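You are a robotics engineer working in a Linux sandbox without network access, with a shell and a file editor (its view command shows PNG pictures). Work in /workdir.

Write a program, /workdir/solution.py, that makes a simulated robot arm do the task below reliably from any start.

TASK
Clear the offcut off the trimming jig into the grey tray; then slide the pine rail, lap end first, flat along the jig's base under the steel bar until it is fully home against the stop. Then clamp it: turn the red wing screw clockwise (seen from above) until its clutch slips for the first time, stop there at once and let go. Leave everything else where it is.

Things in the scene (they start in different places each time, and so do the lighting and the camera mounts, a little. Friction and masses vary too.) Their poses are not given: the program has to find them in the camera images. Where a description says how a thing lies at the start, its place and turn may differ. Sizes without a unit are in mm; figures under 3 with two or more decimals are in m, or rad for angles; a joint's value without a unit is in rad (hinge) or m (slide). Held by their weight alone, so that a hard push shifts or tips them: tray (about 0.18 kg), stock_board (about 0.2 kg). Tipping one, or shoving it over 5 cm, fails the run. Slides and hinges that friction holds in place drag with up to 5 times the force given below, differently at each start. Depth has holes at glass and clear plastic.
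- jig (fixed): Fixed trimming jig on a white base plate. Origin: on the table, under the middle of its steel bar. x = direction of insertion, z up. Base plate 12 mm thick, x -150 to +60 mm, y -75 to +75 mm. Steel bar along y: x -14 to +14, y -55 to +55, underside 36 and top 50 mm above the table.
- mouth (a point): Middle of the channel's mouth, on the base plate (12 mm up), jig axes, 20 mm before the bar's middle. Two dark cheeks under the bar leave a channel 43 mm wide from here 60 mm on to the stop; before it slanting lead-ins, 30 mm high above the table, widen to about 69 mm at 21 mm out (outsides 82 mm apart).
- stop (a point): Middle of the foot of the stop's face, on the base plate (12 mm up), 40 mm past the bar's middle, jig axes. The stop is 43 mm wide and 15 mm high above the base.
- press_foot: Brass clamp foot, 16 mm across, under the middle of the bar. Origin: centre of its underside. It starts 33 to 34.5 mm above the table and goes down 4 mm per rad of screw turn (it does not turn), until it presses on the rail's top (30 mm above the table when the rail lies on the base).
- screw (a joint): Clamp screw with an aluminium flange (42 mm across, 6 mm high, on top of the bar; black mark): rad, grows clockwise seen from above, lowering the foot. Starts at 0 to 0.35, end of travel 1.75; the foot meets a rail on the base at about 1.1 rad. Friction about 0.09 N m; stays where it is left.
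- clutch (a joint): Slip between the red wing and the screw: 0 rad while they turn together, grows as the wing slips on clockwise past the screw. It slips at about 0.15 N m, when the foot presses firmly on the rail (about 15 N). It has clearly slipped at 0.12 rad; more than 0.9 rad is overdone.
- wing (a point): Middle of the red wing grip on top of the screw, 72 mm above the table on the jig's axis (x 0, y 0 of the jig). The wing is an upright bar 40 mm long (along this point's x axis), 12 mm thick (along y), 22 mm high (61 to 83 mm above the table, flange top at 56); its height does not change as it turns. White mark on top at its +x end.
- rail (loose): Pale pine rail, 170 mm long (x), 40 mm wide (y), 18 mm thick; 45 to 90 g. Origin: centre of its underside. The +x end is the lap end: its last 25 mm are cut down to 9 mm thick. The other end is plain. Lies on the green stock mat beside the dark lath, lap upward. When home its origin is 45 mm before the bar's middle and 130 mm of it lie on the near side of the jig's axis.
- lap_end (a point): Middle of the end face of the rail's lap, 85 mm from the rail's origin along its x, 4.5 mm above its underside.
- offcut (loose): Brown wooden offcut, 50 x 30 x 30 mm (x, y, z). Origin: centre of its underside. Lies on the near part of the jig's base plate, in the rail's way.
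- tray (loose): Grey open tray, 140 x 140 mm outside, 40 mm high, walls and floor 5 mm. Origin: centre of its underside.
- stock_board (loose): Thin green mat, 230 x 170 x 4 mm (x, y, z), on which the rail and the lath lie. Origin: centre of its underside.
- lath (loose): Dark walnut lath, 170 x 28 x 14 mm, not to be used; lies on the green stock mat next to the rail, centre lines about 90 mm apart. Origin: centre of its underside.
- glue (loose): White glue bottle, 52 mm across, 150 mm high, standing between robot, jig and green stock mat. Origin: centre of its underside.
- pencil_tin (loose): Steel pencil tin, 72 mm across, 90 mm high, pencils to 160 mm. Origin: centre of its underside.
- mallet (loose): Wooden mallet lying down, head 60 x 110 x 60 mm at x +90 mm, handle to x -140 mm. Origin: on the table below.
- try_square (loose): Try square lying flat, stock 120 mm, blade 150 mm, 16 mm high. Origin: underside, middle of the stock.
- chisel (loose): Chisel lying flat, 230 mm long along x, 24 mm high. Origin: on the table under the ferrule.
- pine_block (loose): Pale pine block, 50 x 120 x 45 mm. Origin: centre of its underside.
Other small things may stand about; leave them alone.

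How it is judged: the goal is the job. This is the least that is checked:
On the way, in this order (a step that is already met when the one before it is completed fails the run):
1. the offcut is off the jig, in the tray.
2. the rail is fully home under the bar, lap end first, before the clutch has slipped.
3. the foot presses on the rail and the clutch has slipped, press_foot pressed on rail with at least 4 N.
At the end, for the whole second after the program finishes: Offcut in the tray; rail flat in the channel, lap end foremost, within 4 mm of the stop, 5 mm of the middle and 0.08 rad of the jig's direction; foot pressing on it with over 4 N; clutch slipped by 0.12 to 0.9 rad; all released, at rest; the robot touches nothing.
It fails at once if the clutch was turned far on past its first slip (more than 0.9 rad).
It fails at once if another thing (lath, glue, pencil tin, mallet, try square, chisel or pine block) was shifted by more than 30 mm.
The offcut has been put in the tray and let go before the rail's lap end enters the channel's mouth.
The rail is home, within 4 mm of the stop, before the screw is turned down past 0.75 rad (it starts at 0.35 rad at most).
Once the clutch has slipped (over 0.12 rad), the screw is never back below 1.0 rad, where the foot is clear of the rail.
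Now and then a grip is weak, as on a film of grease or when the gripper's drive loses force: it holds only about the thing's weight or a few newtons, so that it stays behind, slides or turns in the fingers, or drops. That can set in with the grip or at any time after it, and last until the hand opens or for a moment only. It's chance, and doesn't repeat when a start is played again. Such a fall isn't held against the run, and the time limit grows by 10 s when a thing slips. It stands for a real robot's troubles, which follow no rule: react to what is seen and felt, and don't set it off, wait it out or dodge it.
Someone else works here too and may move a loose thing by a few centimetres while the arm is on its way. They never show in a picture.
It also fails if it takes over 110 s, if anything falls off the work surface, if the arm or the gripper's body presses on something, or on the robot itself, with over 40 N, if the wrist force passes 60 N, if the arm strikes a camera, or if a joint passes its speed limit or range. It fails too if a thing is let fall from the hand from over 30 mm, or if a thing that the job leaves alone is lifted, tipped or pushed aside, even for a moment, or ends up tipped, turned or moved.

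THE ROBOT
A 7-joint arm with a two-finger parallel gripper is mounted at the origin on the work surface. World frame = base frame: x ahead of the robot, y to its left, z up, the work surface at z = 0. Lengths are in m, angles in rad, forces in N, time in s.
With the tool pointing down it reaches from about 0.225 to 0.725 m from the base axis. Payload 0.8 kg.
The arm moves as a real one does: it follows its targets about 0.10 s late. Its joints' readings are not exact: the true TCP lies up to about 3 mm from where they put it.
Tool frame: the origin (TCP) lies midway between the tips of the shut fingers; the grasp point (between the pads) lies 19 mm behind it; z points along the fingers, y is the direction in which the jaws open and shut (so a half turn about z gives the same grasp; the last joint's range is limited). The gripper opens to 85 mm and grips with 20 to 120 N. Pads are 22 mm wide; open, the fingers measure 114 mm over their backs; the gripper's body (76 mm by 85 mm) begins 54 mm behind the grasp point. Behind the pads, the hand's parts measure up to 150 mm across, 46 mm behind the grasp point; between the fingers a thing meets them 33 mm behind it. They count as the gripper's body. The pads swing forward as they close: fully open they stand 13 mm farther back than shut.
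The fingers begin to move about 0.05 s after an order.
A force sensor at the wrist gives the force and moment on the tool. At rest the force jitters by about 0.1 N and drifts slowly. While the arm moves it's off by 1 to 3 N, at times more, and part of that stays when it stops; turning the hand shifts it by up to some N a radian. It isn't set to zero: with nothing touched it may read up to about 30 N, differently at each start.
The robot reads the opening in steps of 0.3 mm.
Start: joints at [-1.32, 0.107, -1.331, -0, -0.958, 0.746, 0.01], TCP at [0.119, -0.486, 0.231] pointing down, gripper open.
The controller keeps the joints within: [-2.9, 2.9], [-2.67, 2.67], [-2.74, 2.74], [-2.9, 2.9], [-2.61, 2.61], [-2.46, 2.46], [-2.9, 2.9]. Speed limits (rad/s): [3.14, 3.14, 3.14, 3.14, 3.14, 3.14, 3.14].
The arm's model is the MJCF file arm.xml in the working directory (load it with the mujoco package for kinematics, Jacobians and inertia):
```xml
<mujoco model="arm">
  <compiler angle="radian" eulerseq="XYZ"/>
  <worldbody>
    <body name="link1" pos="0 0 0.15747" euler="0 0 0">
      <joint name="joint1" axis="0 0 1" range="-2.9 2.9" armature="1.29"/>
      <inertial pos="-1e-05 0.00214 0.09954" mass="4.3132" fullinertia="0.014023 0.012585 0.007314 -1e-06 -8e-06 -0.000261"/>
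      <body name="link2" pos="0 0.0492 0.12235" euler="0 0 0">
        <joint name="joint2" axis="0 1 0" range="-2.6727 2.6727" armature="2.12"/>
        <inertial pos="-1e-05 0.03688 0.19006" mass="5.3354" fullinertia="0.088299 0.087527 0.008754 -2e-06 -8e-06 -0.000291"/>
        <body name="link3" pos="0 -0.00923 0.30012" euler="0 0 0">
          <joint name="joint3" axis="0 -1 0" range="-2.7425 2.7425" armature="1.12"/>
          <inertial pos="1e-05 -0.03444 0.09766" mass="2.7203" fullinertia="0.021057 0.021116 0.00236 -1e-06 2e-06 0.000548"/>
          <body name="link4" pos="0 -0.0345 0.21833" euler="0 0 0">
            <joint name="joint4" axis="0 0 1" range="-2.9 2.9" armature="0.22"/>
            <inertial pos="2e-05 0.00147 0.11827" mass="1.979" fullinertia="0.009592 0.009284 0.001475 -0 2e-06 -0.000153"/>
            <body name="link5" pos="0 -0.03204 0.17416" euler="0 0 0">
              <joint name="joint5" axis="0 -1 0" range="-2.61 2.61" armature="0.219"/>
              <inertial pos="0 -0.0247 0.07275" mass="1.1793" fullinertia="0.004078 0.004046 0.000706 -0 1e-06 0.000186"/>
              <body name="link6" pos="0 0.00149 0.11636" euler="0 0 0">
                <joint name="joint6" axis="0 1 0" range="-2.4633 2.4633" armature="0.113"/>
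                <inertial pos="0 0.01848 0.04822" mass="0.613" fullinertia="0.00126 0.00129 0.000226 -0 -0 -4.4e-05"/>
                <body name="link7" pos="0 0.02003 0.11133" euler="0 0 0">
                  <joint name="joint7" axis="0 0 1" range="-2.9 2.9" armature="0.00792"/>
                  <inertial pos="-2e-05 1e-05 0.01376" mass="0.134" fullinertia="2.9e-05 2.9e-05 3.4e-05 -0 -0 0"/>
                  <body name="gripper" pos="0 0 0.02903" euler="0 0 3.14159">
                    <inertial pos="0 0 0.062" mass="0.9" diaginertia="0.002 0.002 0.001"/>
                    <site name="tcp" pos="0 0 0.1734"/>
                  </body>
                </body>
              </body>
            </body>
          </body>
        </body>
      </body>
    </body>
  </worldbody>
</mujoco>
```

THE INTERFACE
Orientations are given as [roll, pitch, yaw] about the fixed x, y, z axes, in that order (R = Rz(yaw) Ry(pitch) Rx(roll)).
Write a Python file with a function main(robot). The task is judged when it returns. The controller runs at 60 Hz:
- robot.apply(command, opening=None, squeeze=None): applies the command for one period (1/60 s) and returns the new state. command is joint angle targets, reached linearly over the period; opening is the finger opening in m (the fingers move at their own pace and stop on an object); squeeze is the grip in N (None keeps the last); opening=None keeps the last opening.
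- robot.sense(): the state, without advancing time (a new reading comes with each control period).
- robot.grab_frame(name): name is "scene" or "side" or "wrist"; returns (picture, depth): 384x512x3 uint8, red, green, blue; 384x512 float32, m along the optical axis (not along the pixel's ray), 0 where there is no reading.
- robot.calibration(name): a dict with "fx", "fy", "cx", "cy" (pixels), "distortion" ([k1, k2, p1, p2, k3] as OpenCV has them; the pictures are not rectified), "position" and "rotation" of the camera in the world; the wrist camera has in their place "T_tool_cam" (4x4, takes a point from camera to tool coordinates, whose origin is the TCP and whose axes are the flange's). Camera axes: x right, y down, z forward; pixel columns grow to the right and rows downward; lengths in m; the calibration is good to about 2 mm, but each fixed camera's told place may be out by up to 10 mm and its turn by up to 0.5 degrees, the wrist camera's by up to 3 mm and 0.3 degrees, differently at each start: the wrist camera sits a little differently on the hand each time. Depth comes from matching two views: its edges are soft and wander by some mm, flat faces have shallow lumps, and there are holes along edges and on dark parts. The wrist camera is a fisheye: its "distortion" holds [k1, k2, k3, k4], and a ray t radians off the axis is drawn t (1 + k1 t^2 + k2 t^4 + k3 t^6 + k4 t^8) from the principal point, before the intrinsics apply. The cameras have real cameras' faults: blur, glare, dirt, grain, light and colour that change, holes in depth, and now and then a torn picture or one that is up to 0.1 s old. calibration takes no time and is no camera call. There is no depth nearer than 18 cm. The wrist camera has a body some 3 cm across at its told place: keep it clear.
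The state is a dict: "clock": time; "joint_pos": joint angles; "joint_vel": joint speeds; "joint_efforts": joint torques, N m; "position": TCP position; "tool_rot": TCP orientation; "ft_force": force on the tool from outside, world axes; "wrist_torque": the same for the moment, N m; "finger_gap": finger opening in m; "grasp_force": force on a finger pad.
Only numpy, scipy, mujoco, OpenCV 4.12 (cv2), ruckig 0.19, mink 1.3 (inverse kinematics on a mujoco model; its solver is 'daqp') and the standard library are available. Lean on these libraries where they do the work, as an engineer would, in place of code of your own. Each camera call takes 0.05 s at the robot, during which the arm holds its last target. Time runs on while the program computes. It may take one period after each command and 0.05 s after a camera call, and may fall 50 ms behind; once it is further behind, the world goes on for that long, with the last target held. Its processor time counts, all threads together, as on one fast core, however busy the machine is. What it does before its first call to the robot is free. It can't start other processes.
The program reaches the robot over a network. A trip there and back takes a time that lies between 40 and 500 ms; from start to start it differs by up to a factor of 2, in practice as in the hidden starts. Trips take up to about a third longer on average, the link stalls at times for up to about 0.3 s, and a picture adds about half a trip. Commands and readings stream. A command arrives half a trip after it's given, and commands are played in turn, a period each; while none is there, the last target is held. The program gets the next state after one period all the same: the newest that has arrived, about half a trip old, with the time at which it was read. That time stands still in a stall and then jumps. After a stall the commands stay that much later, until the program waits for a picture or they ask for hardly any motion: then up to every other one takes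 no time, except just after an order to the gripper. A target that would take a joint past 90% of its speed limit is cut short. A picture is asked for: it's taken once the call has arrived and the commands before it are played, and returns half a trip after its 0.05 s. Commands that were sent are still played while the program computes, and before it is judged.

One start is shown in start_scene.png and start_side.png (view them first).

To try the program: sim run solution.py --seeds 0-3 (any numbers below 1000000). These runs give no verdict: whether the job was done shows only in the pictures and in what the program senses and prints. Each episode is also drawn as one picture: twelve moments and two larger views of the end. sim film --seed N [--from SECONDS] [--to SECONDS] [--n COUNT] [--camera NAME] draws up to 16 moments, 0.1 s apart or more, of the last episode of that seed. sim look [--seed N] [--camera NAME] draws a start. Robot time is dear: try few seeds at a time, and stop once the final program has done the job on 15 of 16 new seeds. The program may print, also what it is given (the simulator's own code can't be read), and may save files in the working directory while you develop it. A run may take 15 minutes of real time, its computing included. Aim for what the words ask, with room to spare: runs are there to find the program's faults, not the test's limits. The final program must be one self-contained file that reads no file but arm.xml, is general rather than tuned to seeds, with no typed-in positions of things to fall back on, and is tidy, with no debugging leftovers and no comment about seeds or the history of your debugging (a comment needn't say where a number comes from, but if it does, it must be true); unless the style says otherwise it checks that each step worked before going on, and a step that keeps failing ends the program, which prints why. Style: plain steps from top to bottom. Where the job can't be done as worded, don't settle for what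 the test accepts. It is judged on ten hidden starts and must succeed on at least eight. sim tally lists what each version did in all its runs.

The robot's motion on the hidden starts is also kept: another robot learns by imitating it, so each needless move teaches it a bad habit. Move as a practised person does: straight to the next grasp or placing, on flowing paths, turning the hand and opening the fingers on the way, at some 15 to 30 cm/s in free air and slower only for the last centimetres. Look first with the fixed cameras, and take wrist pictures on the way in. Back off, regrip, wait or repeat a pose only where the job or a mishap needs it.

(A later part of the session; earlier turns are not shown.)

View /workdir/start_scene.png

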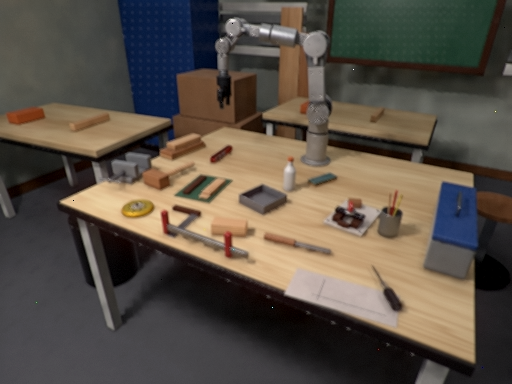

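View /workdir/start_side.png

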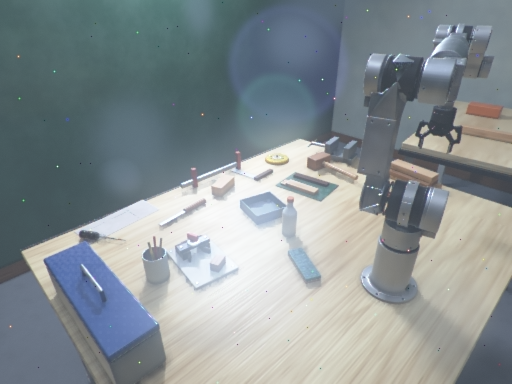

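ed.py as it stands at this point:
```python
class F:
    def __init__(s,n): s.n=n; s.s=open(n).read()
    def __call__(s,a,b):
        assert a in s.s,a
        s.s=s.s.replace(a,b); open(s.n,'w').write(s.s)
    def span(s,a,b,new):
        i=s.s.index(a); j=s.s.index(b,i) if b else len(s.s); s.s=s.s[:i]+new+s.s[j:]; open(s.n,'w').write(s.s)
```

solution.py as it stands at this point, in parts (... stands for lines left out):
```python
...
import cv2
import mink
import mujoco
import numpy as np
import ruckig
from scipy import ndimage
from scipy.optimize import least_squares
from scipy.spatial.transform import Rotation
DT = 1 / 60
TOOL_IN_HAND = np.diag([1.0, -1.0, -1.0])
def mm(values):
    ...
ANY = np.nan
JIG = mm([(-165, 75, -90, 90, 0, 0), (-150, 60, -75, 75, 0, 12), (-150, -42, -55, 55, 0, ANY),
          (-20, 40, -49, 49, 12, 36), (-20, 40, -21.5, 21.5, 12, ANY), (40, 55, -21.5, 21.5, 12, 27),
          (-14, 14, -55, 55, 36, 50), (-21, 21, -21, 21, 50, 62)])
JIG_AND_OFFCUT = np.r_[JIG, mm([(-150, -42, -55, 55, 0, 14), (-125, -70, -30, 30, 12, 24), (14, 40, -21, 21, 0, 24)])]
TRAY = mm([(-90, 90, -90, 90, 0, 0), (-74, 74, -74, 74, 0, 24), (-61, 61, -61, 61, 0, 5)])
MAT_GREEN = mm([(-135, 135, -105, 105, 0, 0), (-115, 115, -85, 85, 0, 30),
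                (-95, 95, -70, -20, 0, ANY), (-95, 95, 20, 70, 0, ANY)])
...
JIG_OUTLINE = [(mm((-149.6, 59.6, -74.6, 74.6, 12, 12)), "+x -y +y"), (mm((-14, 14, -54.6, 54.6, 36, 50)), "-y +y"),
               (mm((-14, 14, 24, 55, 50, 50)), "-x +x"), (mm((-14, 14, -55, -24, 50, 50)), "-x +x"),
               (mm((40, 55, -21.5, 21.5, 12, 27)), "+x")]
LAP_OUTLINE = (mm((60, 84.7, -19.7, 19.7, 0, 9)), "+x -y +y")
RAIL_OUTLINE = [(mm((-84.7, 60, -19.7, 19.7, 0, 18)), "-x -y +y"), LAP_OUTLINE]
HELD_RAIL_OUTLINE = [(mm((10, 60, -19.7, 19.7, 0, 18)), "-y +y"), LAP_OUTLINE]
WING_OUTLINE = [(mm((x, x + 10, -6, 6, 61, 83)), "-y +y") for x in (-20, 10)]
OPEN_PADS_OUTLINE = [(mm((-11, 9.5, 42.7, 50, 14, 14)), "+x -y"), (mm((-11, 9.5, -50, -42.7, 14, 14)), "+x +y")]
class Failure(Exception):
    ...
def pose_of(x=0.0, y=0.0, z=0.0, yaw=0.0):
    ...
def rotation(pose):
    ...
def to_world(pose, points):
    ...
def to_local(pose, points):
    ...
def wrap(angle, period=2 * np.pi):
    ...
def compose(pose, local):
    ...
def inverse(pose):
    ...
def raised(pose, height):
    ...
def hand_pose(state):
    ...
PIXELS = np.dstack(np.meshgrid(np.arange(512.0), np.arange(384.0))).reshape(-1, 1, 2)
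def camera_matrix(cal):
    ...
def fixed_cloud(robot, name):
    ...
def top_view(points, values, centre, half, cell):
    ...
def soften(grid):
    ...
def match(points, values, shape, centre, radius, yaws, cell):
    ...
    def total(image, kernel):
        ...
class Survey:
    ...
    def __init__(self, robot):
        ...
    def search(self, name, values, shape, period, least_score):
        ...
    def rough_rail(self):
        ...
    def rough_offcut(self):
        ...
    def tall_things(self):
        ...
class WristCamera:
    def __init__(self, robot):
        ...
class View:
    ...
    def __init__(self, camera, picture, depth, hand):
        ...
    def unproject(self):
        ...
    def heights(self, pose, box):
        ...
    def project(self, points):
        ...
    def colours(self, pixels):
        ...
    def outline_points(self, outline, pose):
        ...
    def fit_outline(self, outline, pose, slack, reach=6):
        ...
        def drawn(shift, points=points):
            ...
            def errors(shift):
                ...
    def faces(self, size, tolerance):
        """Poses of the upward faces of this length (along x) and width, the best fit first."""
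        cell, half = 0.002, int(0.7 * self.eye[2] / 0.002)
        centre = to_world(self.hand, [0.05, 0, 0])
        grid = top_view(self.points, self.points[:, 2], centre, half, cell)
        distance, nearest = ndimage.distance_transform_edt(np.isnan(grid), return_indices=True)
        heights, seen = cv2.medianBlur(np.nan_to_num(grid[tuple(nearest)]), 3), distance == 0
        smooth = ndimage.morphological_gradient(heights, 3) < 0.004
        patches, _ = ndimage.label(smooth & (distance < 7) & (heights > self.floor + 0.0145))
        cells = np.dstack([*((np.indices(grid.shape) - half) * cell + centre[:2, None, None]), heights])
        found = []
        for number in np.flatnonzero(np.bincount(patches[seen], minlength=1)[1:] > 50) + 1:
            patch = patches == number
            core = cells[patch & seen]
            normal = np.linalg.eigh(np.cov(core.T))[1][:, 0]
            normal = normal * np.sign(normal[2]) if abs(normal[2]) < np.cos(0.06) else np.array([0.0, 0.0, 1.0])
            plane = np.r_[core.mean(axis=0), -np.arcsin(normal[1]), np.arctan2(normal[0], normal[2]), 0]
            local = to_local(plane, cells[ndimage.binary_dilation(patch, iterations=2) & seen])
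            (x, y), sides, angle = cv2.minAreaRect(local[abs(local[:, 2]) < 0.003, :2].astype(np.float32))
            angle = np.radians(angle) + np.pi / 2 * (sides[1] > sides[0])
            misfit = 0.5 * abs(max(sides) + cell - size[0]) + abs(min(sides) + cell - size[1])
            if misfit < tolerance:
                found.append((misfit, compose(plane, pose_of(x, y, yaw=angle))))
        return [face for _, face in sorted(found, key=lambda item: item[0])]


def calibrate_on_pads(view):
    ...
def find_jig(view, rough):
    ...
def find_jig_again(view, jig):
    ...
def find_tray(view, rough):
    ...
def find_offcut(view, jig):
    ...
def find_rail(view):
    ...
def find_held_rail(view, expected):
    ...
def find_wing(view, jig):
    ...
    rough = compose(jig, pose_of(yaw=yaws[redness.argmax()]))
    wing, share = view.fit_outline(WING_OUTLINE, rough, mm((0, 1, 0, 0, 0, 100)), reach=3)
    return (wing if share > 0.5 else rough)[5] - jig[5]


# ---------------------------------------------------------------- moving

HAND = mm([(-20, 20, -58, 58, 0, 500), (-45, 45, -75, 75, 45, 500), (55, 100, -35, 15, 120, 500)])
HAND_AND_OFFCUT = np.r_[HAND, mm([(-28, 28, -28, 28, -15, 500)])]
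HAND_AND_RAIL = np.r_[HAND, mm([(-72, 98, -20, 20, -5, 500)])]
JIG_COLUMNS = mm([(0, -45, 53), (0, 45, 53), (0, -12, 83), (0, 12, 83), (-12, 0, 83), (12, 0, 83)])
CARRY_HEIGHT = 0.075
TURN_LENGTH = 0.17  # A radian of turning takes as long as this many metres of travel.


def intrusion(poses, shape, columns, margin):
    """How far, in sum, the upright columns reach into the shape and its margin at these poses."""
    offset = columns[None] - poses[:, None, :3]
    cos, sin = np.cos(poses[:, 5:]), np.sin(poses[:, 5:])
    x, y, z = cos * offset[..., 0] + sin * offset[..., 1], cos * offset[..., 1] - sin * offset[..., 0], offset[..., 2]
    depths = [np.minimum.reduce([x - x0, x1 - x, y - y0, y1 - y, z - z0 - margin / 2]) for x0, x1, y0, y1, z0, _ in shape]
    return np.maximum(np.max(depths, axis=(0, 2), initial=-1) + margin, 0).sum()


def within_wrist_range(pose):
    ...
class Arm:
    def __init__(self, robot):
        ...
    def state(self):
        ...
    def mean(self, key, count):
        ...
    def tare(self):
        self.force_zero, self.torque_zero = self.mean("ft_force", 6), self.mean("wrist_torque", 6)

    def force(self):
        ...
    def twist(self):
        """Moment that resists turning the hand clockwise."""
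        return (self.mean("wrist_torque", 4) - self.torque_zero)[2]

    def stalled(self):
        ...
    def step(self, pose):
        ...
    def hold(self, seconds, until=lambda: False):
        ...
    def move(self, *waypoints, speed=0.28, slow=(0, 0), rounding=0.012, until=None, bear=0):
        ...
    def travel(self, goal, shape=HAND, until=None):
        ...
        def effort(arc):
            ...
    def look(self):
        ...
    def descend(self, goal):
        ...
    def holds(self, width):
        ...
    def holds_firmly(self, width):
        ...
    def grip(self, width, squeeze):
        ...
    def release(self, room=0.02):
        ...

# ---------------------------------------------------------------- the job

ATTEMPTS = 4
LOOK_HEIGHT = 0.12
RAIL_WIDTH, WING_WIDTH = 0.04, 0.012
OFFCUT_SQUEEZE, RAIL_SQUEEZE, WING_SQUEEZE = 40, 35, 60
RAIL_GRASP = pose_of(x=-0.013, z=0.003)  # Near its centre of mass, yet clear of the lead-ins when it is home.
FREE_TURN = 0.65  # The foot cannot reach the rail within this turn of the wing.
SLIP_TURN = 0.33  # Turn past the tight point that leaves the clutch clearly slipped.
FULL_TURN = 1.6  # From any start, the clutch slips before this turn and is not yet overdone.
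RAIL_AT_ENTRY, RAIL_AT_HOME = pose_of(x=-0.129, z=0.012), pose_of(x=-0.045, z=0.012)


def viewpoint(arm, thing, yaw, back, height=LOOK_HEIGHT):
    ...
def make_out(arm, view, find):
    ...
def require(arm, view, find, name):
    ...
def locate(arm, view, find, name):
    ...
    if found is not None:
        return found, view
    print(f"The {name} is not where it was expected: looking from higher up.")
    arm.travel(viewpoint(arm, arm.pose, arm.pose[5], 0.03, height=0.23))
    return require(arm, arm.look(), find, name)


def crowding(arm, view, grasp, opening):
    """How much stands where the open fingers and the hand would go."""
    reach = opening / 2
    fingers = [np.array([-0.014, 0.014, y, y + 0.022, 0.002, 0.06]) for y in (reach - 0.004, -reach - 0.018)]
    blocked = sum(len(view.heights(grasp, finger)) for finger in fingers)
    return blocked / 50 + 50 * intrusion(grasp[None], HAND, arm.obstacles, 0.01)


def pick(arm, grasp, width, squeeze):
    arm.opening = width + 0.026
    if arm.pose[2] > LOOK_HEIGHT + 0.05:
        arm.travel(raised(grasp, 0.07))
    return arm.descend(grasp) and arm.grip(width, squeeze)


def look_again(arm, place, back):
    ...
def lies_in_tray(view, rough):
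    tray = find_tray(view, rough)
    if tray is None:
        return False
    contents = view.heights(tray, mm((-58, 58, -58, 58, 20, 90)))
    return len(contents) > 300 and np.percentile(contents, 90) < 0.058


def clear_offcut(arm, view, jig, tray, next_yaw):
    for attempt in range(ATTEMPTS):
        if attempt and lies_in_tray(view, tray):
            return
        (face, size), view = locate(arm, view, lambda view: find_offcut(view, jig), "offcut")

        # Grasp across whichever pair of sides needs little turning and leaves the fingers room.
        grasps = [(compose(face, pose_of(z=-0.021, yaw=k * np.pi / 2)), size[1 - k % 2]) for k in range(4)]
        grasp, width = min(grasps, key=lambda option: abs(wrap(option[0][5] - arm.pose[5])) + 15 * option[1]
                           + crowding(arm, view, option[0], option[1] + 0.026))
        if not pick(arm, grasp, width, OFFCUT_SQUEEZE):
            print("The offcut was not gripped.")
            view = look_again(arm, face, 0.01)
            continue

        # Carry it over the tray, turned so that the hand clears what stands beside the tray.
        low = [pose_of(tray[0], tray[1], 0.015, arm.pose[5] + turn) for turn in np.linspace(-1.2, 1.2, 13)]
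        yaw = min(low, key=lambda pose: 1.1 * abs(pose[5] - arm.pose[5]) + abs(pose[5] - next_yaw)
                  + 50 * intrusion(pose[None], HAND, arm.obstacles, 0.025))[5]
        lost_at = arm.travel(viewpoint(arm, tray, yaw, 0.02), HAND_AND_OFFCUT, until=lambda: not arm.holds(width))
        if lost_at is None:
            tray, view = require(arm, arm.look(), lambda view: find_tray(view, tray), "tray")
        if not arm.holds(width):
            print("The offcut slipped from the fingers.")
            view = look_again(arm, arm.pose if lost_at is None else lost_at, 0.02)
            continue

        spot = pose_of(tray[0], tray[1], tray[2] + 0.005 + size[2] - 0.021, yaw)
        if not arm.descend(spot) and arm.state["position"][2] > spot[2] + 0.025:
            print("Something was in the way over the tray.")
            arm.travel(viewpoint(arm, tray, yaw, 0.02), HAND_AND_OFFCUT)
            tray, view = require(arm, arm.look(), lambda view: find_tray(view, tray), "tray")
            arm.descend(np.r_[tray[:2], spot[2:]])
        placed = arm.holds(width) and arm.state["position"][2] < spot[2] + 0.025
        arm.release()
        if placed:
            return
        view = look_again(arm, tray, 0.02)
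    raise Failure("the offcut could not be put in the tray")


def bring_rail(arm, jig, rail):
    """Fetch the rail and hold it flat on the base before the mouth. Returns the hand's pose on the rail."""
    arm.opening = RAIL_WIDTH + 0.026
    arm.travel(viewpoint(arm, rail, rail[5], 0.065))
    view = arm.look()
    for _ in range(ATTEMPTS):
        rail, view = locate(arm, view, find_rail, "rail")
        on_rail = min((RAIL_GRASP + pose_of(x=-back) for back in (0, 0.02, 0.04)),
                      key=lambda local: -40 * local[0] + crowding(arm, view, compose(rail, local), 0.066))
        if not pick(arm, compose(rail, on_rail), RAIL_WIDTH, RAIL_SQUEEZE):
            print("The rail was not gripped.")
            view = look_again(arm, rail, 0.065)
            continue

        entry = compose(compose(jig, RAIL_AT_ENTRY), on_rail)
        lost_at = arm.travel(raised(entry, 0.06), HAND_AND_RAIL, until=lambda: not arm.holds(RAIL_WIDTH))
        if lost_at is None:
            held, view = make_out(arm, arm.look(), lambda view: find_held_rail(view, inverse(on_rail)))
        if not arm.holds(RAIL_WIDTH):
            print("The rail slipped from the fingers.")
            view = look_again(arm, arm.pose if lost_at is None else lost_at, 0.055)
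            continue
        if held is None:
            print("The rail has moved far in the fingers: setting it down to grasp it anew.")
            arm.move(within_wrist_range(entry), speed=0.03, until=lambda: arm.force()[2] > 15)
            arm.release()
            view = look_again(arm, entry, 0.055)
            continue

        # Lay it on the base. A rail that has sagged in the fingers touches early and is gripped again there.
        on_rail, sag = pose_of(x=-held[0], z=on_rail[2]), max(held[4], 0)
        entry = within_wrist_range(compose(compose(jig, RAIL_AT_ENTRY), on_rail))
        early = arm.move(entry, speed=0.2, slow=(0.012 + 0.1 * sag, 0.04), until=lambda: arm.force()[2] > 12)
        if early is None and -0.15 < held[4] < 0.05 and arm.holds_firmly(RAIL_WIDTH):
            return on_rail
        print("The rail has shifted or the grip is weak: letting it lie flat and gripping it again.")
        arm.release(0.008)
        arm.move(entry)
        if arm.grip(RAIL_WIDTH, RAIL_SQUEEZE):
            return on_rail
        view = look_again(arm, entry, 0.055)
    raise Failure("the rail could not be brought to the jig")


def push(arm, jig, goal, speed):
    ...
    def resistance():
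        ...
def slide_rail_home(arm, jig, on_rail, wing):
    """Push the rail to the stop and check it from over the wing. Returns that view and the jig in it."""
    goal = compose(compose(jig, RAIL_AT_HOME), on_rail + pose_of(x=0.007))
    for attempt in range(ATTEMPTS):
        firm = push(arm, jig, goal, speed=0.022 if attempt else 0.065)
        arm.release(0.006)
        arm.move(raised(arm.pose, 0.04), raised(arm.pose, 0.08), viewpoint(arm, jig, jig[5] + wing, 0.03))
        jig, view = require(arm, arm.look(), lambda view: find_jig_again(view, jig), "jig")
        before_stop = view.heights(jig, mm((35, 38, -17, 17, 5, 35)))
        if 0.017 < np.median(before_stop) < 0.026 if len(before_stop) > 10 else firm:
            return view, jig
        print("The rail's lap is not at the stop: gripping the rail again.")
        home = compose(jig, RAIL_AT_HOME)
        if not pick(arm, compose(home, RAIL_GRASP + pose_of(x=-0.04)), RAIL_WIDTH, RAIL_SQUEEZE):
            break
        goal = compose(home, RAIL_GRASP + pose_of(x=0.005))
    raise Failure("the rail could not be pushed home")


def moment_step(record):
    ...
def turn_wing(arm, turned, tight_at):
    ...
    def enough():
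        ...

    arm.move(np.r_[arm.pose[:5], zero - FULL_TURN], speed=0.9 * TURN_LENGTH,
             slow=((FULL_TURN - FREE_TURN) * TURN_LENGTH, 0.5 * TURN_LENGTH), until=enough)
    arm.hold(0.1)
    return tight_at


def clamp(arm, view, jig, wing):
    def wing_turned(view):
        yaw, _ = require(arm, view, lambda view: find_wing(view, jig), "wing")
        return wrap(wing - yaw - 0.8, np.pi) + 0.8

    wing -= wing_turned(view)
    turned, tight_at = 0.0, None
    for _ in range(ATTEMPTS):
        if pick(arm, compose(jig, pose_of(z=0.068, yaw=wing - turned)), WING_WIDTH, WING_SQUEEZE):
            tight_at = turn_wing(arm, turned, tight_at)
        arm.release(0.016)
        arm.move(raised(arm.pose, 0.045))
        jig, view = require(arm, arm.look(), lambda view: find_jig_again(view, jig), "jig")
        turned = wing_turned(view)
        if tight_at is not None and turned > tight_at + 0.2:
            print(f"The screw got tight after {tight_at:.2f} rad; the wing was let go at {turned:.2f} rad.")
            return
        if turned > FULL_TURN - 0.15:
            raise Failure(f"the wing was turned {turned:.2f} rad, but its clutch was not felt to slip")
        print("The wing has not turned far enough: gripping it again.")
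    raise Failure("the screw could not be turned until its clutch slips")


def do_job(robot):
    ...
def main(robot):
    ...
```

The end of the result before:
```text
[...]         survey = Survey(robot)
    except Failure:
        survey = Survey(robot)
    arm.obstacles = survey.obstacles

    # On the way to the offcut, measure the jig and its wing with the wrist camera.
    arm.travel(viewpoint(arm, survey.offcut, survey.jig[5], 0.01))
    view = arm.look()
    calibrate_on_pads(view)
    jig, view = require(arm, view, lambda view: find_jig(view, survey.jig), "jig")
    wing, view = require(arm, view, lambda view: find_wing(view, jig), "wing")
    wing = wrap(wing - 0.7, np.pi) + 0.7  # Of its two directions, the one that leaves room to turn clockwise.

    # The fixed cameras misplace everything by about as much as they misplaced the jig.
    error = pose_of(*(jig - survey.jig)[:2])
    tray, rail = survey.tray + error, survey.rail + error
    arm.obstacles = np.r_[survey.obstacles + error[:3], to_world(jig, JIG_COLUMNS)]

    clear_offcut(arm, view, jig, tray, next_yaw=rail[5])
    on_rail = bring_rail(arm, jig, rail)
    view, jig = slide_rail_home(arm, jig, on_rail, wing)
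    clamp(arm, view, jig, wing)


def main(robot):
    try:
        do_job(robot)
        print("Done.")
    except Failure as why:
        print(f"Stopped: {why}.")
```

```bash
cd /workdir; python - <<'E'
from ed import F
p=F('p1.py'); q=F('p2.py')
p("""                found.append((misfit, compose(plane, pose_of(x, y, yaw=angle))))""","""                face = compose(plane, pose_of(x, y, yaw=angle))
                found.append((misfit + 0.03 * np.linalg.norm(face[:2] - centre[:2]), face))""")
p("and width, the best fit first.","and width, near and well-fitting ones first.")
q("""    depths = [np.minimum.reduce([x - x0, x1 - x, y - y0, y1 - y, z - z0 - margin / 2]) for x0, x1, y0, y1, z0, _ in shape]""",
"""    depths = [np.minimum.reduce([x - x0, x1 - x, y - y0, y1 - y, z - z0 - margin / 2])
              for x0, x1, y0, y1, z0, _ in shape]""")
q("""        self.force_zero, self.torque_zero = self.mean("ft_force", 6), self.mean("wrist_torque", 6)""","""        self.force_zero = self.mean("ft_force", 6)""")
q('''        """Moment that resists turning the hand clockwise."""
        return (self.mean("wrist_torque", 4) - self.torque_zero)[2]''','''        """Moment that resists turning the hand clockwise, with the sensor's offset still in it."""
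        return self.mean("wrist_torque", 4)[2]''')
q.span("        spot = pose_of(tray[0]","        view = look_again(arm, tray, 0.02)",'''        lowered = lower_into_tray(arm, tray, size[2])
        if not lowered:
            print("Something was in the way over the tray.")
            arm.travel(viewpoint(arm, tray, yaw, 0.02), HAND_AND_OFFCUT)
            tray, view = require(arm, arm.look(), lambda view: find_tray(view, tray), "tray")
            lowered = lower_into_tray(arm, tray, size[2])
        placed = lowered and arm.holds(width)
        arm.release()
        if placed:
            return
''')
q("def clear_offcut",'''def lower_into_tray(arm, tray, height):
    """Bring the held offcut down on the tray's floor; false if it was stopped at the rim."""
    spot = pose_of(tray[0], tray[1], tray[2] + 0.005 + height - OFFCUT_GRASP_DEPTH, arm.pose[5])
    return arm.descend(spot) or arm.state["position"][2] < spot[2] + 0.02


def clear_offcut''')
q("def clear_offcut(arm, view, jig, tray, next_yaw):\n",'def clear_offcut(arm, view, jig, tray, next_yaw):\n    """Take the offcut, which the view shows, and let it go on the tray\'s floor."""\n')
q("def clamp(arm, view, jig, wing):\n",'def clamp(arm, view, jig, wing):\n    """Turn the wing until its clutch slips, let go, and check from above that the wing followed the hand."""\n')
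q("""        grasps = [(compose(face, pose_of(z=-0.021, yaw=k * np.pi / 2)), size[1 - k % 2]) for k in range(4)]""",
"""        grasps = [(compose(face, pose_of(z=-OFFCUT_GRASP_DEPTH, yaw=k * np.pi / 2)), size[1 - k % 2]) for k in range(4)]""")
q("RAIL_GRASP = ","FINGER_ROOM = 0.026  # How much wider than a thing the fingers open to come down around it.\nOFFCUT_GRASP_DEPTH = 0.021\nRAIL_GRASP = ")
q("def crowding(arm, view, grasp, opening):","def crowding(arm, view, grasp, width):"); q("reach = opening / 2","reach = (width + FINGER_ROOM) / 2")
q("option[1] + 0.026))","option[1]))"); q("compose(rail, local), 0.066))","compose(rail, local), RAIL_WIDTH))")
q("width + 0.026","width + FINGER_ROOM"); q("RAIL_WIDTH + 0.026","RAIL_WIDTH + FINGER_ROOM")
q("""        if 0.017 < np.median(before_stop) < 0.026 if len(before_stop) > 10 else firm:
""","""        lap_at_stop = (0.017 < np.median(before_stop) < 0.026) if len(before_stop) > 10 else firm
        if lap_at_stop:
""")
q("HAND = mm(","# Room that the hand takes up, for keeping clear of tall things: fingers, body and camera.\nHAND = mm(")
q("JIG_COLUMNS = ","# The bar and the wing as upright columns (x, y, height) in the jig's axes.\nJIG_COLUMNS = ")
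E
cat p1.py p2.py > solution.py; rm -f inj.txt; awk 'length>120' solution.py; sim run solution.py --seeds 100-107 | sed 's/(forces.*limit)//'
```

```text
seed 100: ran (30.27 s, 0.39 s of it while the program computed)
  peaks : {'wrist_N': 10.52, 'joint_speed': 0.44}
  printed:
    The screw got tight after 0.93 rad; the wing was let go at 1.27 rad.
    Done.
seed 101: ran (29.11 s, 0.52 s of it while the program computed)
  peaks : {'wrist_N': 13.27, 'joint_speed': 0.38}
  printed:
    The screw got tight after 0.96 rad; the wing was let go at 1.32 rad.
    Done.
seed 102: ran (29.57 s, 0.26 s of it while the program computed)
  peaks : {'wrist_N': 10.82, 'joint_speed': 0.44}; upsets: ['tray was moved 26 mm at 7.6 s']
  printed:
    The screw got tight after 0.93 rad; the wing was let go at 1.28 rad.
    Done.
seed 103: ran (28.22 s, 0.28 s of it while the program computed)
  peaks : {'wrist_N': 12.72, 'joint_speed': 0.5}; upsets: ['tray was moved 18 mm at 6.1 s']
  printed:
    The screw got tight after 1.13 rad; the wing was let go at 1.52 rad.
    Done.
seed 104: ran (31.69 s, 0.49 s of it while the program computed)
  peaks : {'wrist_N': 10.87, 'joint_speed': 0.5}
  printed:
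    The screw got tight after 1.11 rad; the wing was let go at 1.49 rad.
    Done.
seed 105: ran (39.93 s, 0.35 s of it while the program computed)
  peaks : {'wrist_N': 10.05, 'joint_speed': 0.46}; upsets: ['tray was moved 29 mm at 7.9 s']
  printed:
    The rail slipped from the fingers.
    The rail slipped from the fingers.
    The screw got tight after 0.95 rad; the wing was let go at 1.31 rad.
    Done.
seed 106: ran (28.83 s, 0.43 s of it while the program computed)
  peaks : {'wrist_N': 11.18, 'joint_speed': 0.44}
  printed:
    The screw got tight after 1.00 rad; the wing was let go at 1.32 rad.
    Done.
seed 107: ran (30.03 s, 0.41 s of it while the program computed)
  peaks : {'wrist_N': 15.2, 'joint_speed': 0.5}
  printed:
    The screw got tight after 1.07 rad; the wing was let go at 1.38 rad.
    Done.
seed 100 drawn, picture: /workdir/pics/film_50_100.png
seed 101 drawn, picture: /workdir/pics/film_50_101.png
seed 102 drawn, picture: /workdir/pics/film_50_102.png
seed 103 drawn, picture: /workdir/pics/film_50_103.png
seed 104 drawn, picture: /workdir/pics/film_50_104.png
seed 105 drawn, picture: /workdir/pics/film_50_105.png
seed 106 drawn, picture: /workdir/pics/film_50_106.png
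seed 107 drawn, picture: /workdir/pics/film_50_107.png
8 run
```

```bash
cd /workdir; sim run solution.py --seeds 108-115 | sed 's/(forces.*limit)//' | grep -v drawn; sim tally solution.py; python - <<'E'
import cv2,glob,numpy as np
for k in (0,1):
    ims=[]
    for s in range(100+8*k,108+8*k):
        im=cv2.imread(glob.glob(f'pics/film_*_{s}.png')[0])
        a=im[675:1000,60:540]; b=cv2.resize(im[850:1040,720:1000],(480,325),interpolation=cv2.INTER_CUBIC)
        ims.append(cv2.putText(np.hstack([a,b]),str(s),(5,25),0,.9,(255,0,255),2))
    cv2.imwrite(f'o{k}.png',np.vstack([np.hstack(ims[i:i+2]) for i in range(0,8,2)]))
E
```

View /workdir/o0.png

View /workdir/o1.png

```text
seed 108: ran (30.79 s, 0.42 s of it while the program computed)
  peaks : {'wrist_N': 9.68, 'joint_speed': 0.52}; upsets: ['tray was moved 27 mm at 7.8 s']
  printed:
    The screw got tight after 1.11 rad; the wing was let go at 1.44 rad.
    Done.
seed 109: ran (28.32 s, 0.29 s of it while the program computed)
  peaks : {'wrist_N': 12.1, 'joint_speed': 0.29}
  printed:
    The screw got tight after 0.81 rad; the wing was let go at 1.15 rad.
    Done.
seed 110: ran (8.22 s, 0.56 s of it while the program computed)
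  peaks : {'wrist_N': 2.03, 'joint_speed': 0.63}
  printed:
    Stopped: the wrist camera does not show the jig.
seed 111: ran (12.03 s, 0.29 s of it while the program computed)
  peaks : {'wrist_N': 5.49, 'joint_speed': 0.36}
  printed:
    Stopped: the hand cannot reach [ 0.14  0.1   0.12  0.    0.   -0.42].
seed 112: ran (33.0 s, 0.39 s of it while the program computed)
  peaks : {'wrist_N': 14.95, 'joint_speed': 0.5}
  printed:
    The rail has shifted or the grip is weak: letting it lie flat and gripping it again.
    The screw got tight after 1.09 rad; the wing was let go at 1.45 rad.
    Done.
seed 113: ran (30.08 s, 0.47 s of it while the program computed)
  peaks : {'wrist_N': 14.5, 'joint_speed': 0.48}
  printed:
    The screw got tight after 0.98 rad; the wing was let go at 1.28 rad.
    Done.
seed 114: ran (28.93 s, 0.4 s of it while the program computed)
  peaks : {'wrist_N': 10.61, 'joint_speed': 0.4}
  printed:
    The screw got tight after 0.90 rad; the wing was let go at 1.22 rad.
    Done.
seed 115: ran (29.35 s, 0.34 s of it while the program computed)
  peaks : {'wrist_N': 11.25, 'joint_speed': 0.35}
  printed:
    The screw got tight after 0.86 rad; the wing was let go at 1.18 rad.
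    Done.
8 run
version 1, grab.py: 1 runs, on seeds 0; peak wrist force 0 N, highest fall 0 mm, largest shift of a thing to be left alone 0 mm
version 2, grab.py: 11 runs, on seeds 1-11; peak wrist force 0 N, highest fall 0 mm, largest shift of a thing to be left alone 0 mm
version 3, survey.py: 3 runs, on seeds 0-2; peak wrist force 4 N, highest fall 0 mm, largest shift of a thing to be left alone 0 mm
version 4, dbg.py: 2 runs, on seeds 0,2; peak wrist force 19 N, highest fall 1 mm, largest shift of a thing to be left alone 0 mm
version 5, dbg.py: 6 runs, on seeds 1,3-5; peak wrist force 19 N, highest fall 0 mm, largest shift of a thing to be left alone 0 mm
version 6, dbg.py: 4 runs, on seeds 1,5-7; peak wrist force 33 N, highest fall 0 mm, largest shift of a thing to be left alone 0 mm
version 7, dbg.py: 6 runs, on seeds 8-13; peak wrist force 19 N, highest fall 0 mm, largest shift of a thing to be left alone 0 mm
version 8, dbg.py: 5 runs, on seeds 14-18; peak wrist force 18 N, highest fall 76 mm, largest shift of a thing to be left alone 0 mm
version 9, dbg.py: 4 runs, on seeds 19-22; peak wrist force 18 N, highest fall 0 mm, largest shift of a thing to be left alone 0 mm
version 10, solution.py as it stands: 16 runs, on seeds 100-115; peak wrist force 15 N, highest fall 0 mm, largest shift of a thing to be left alone 0 mm
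```

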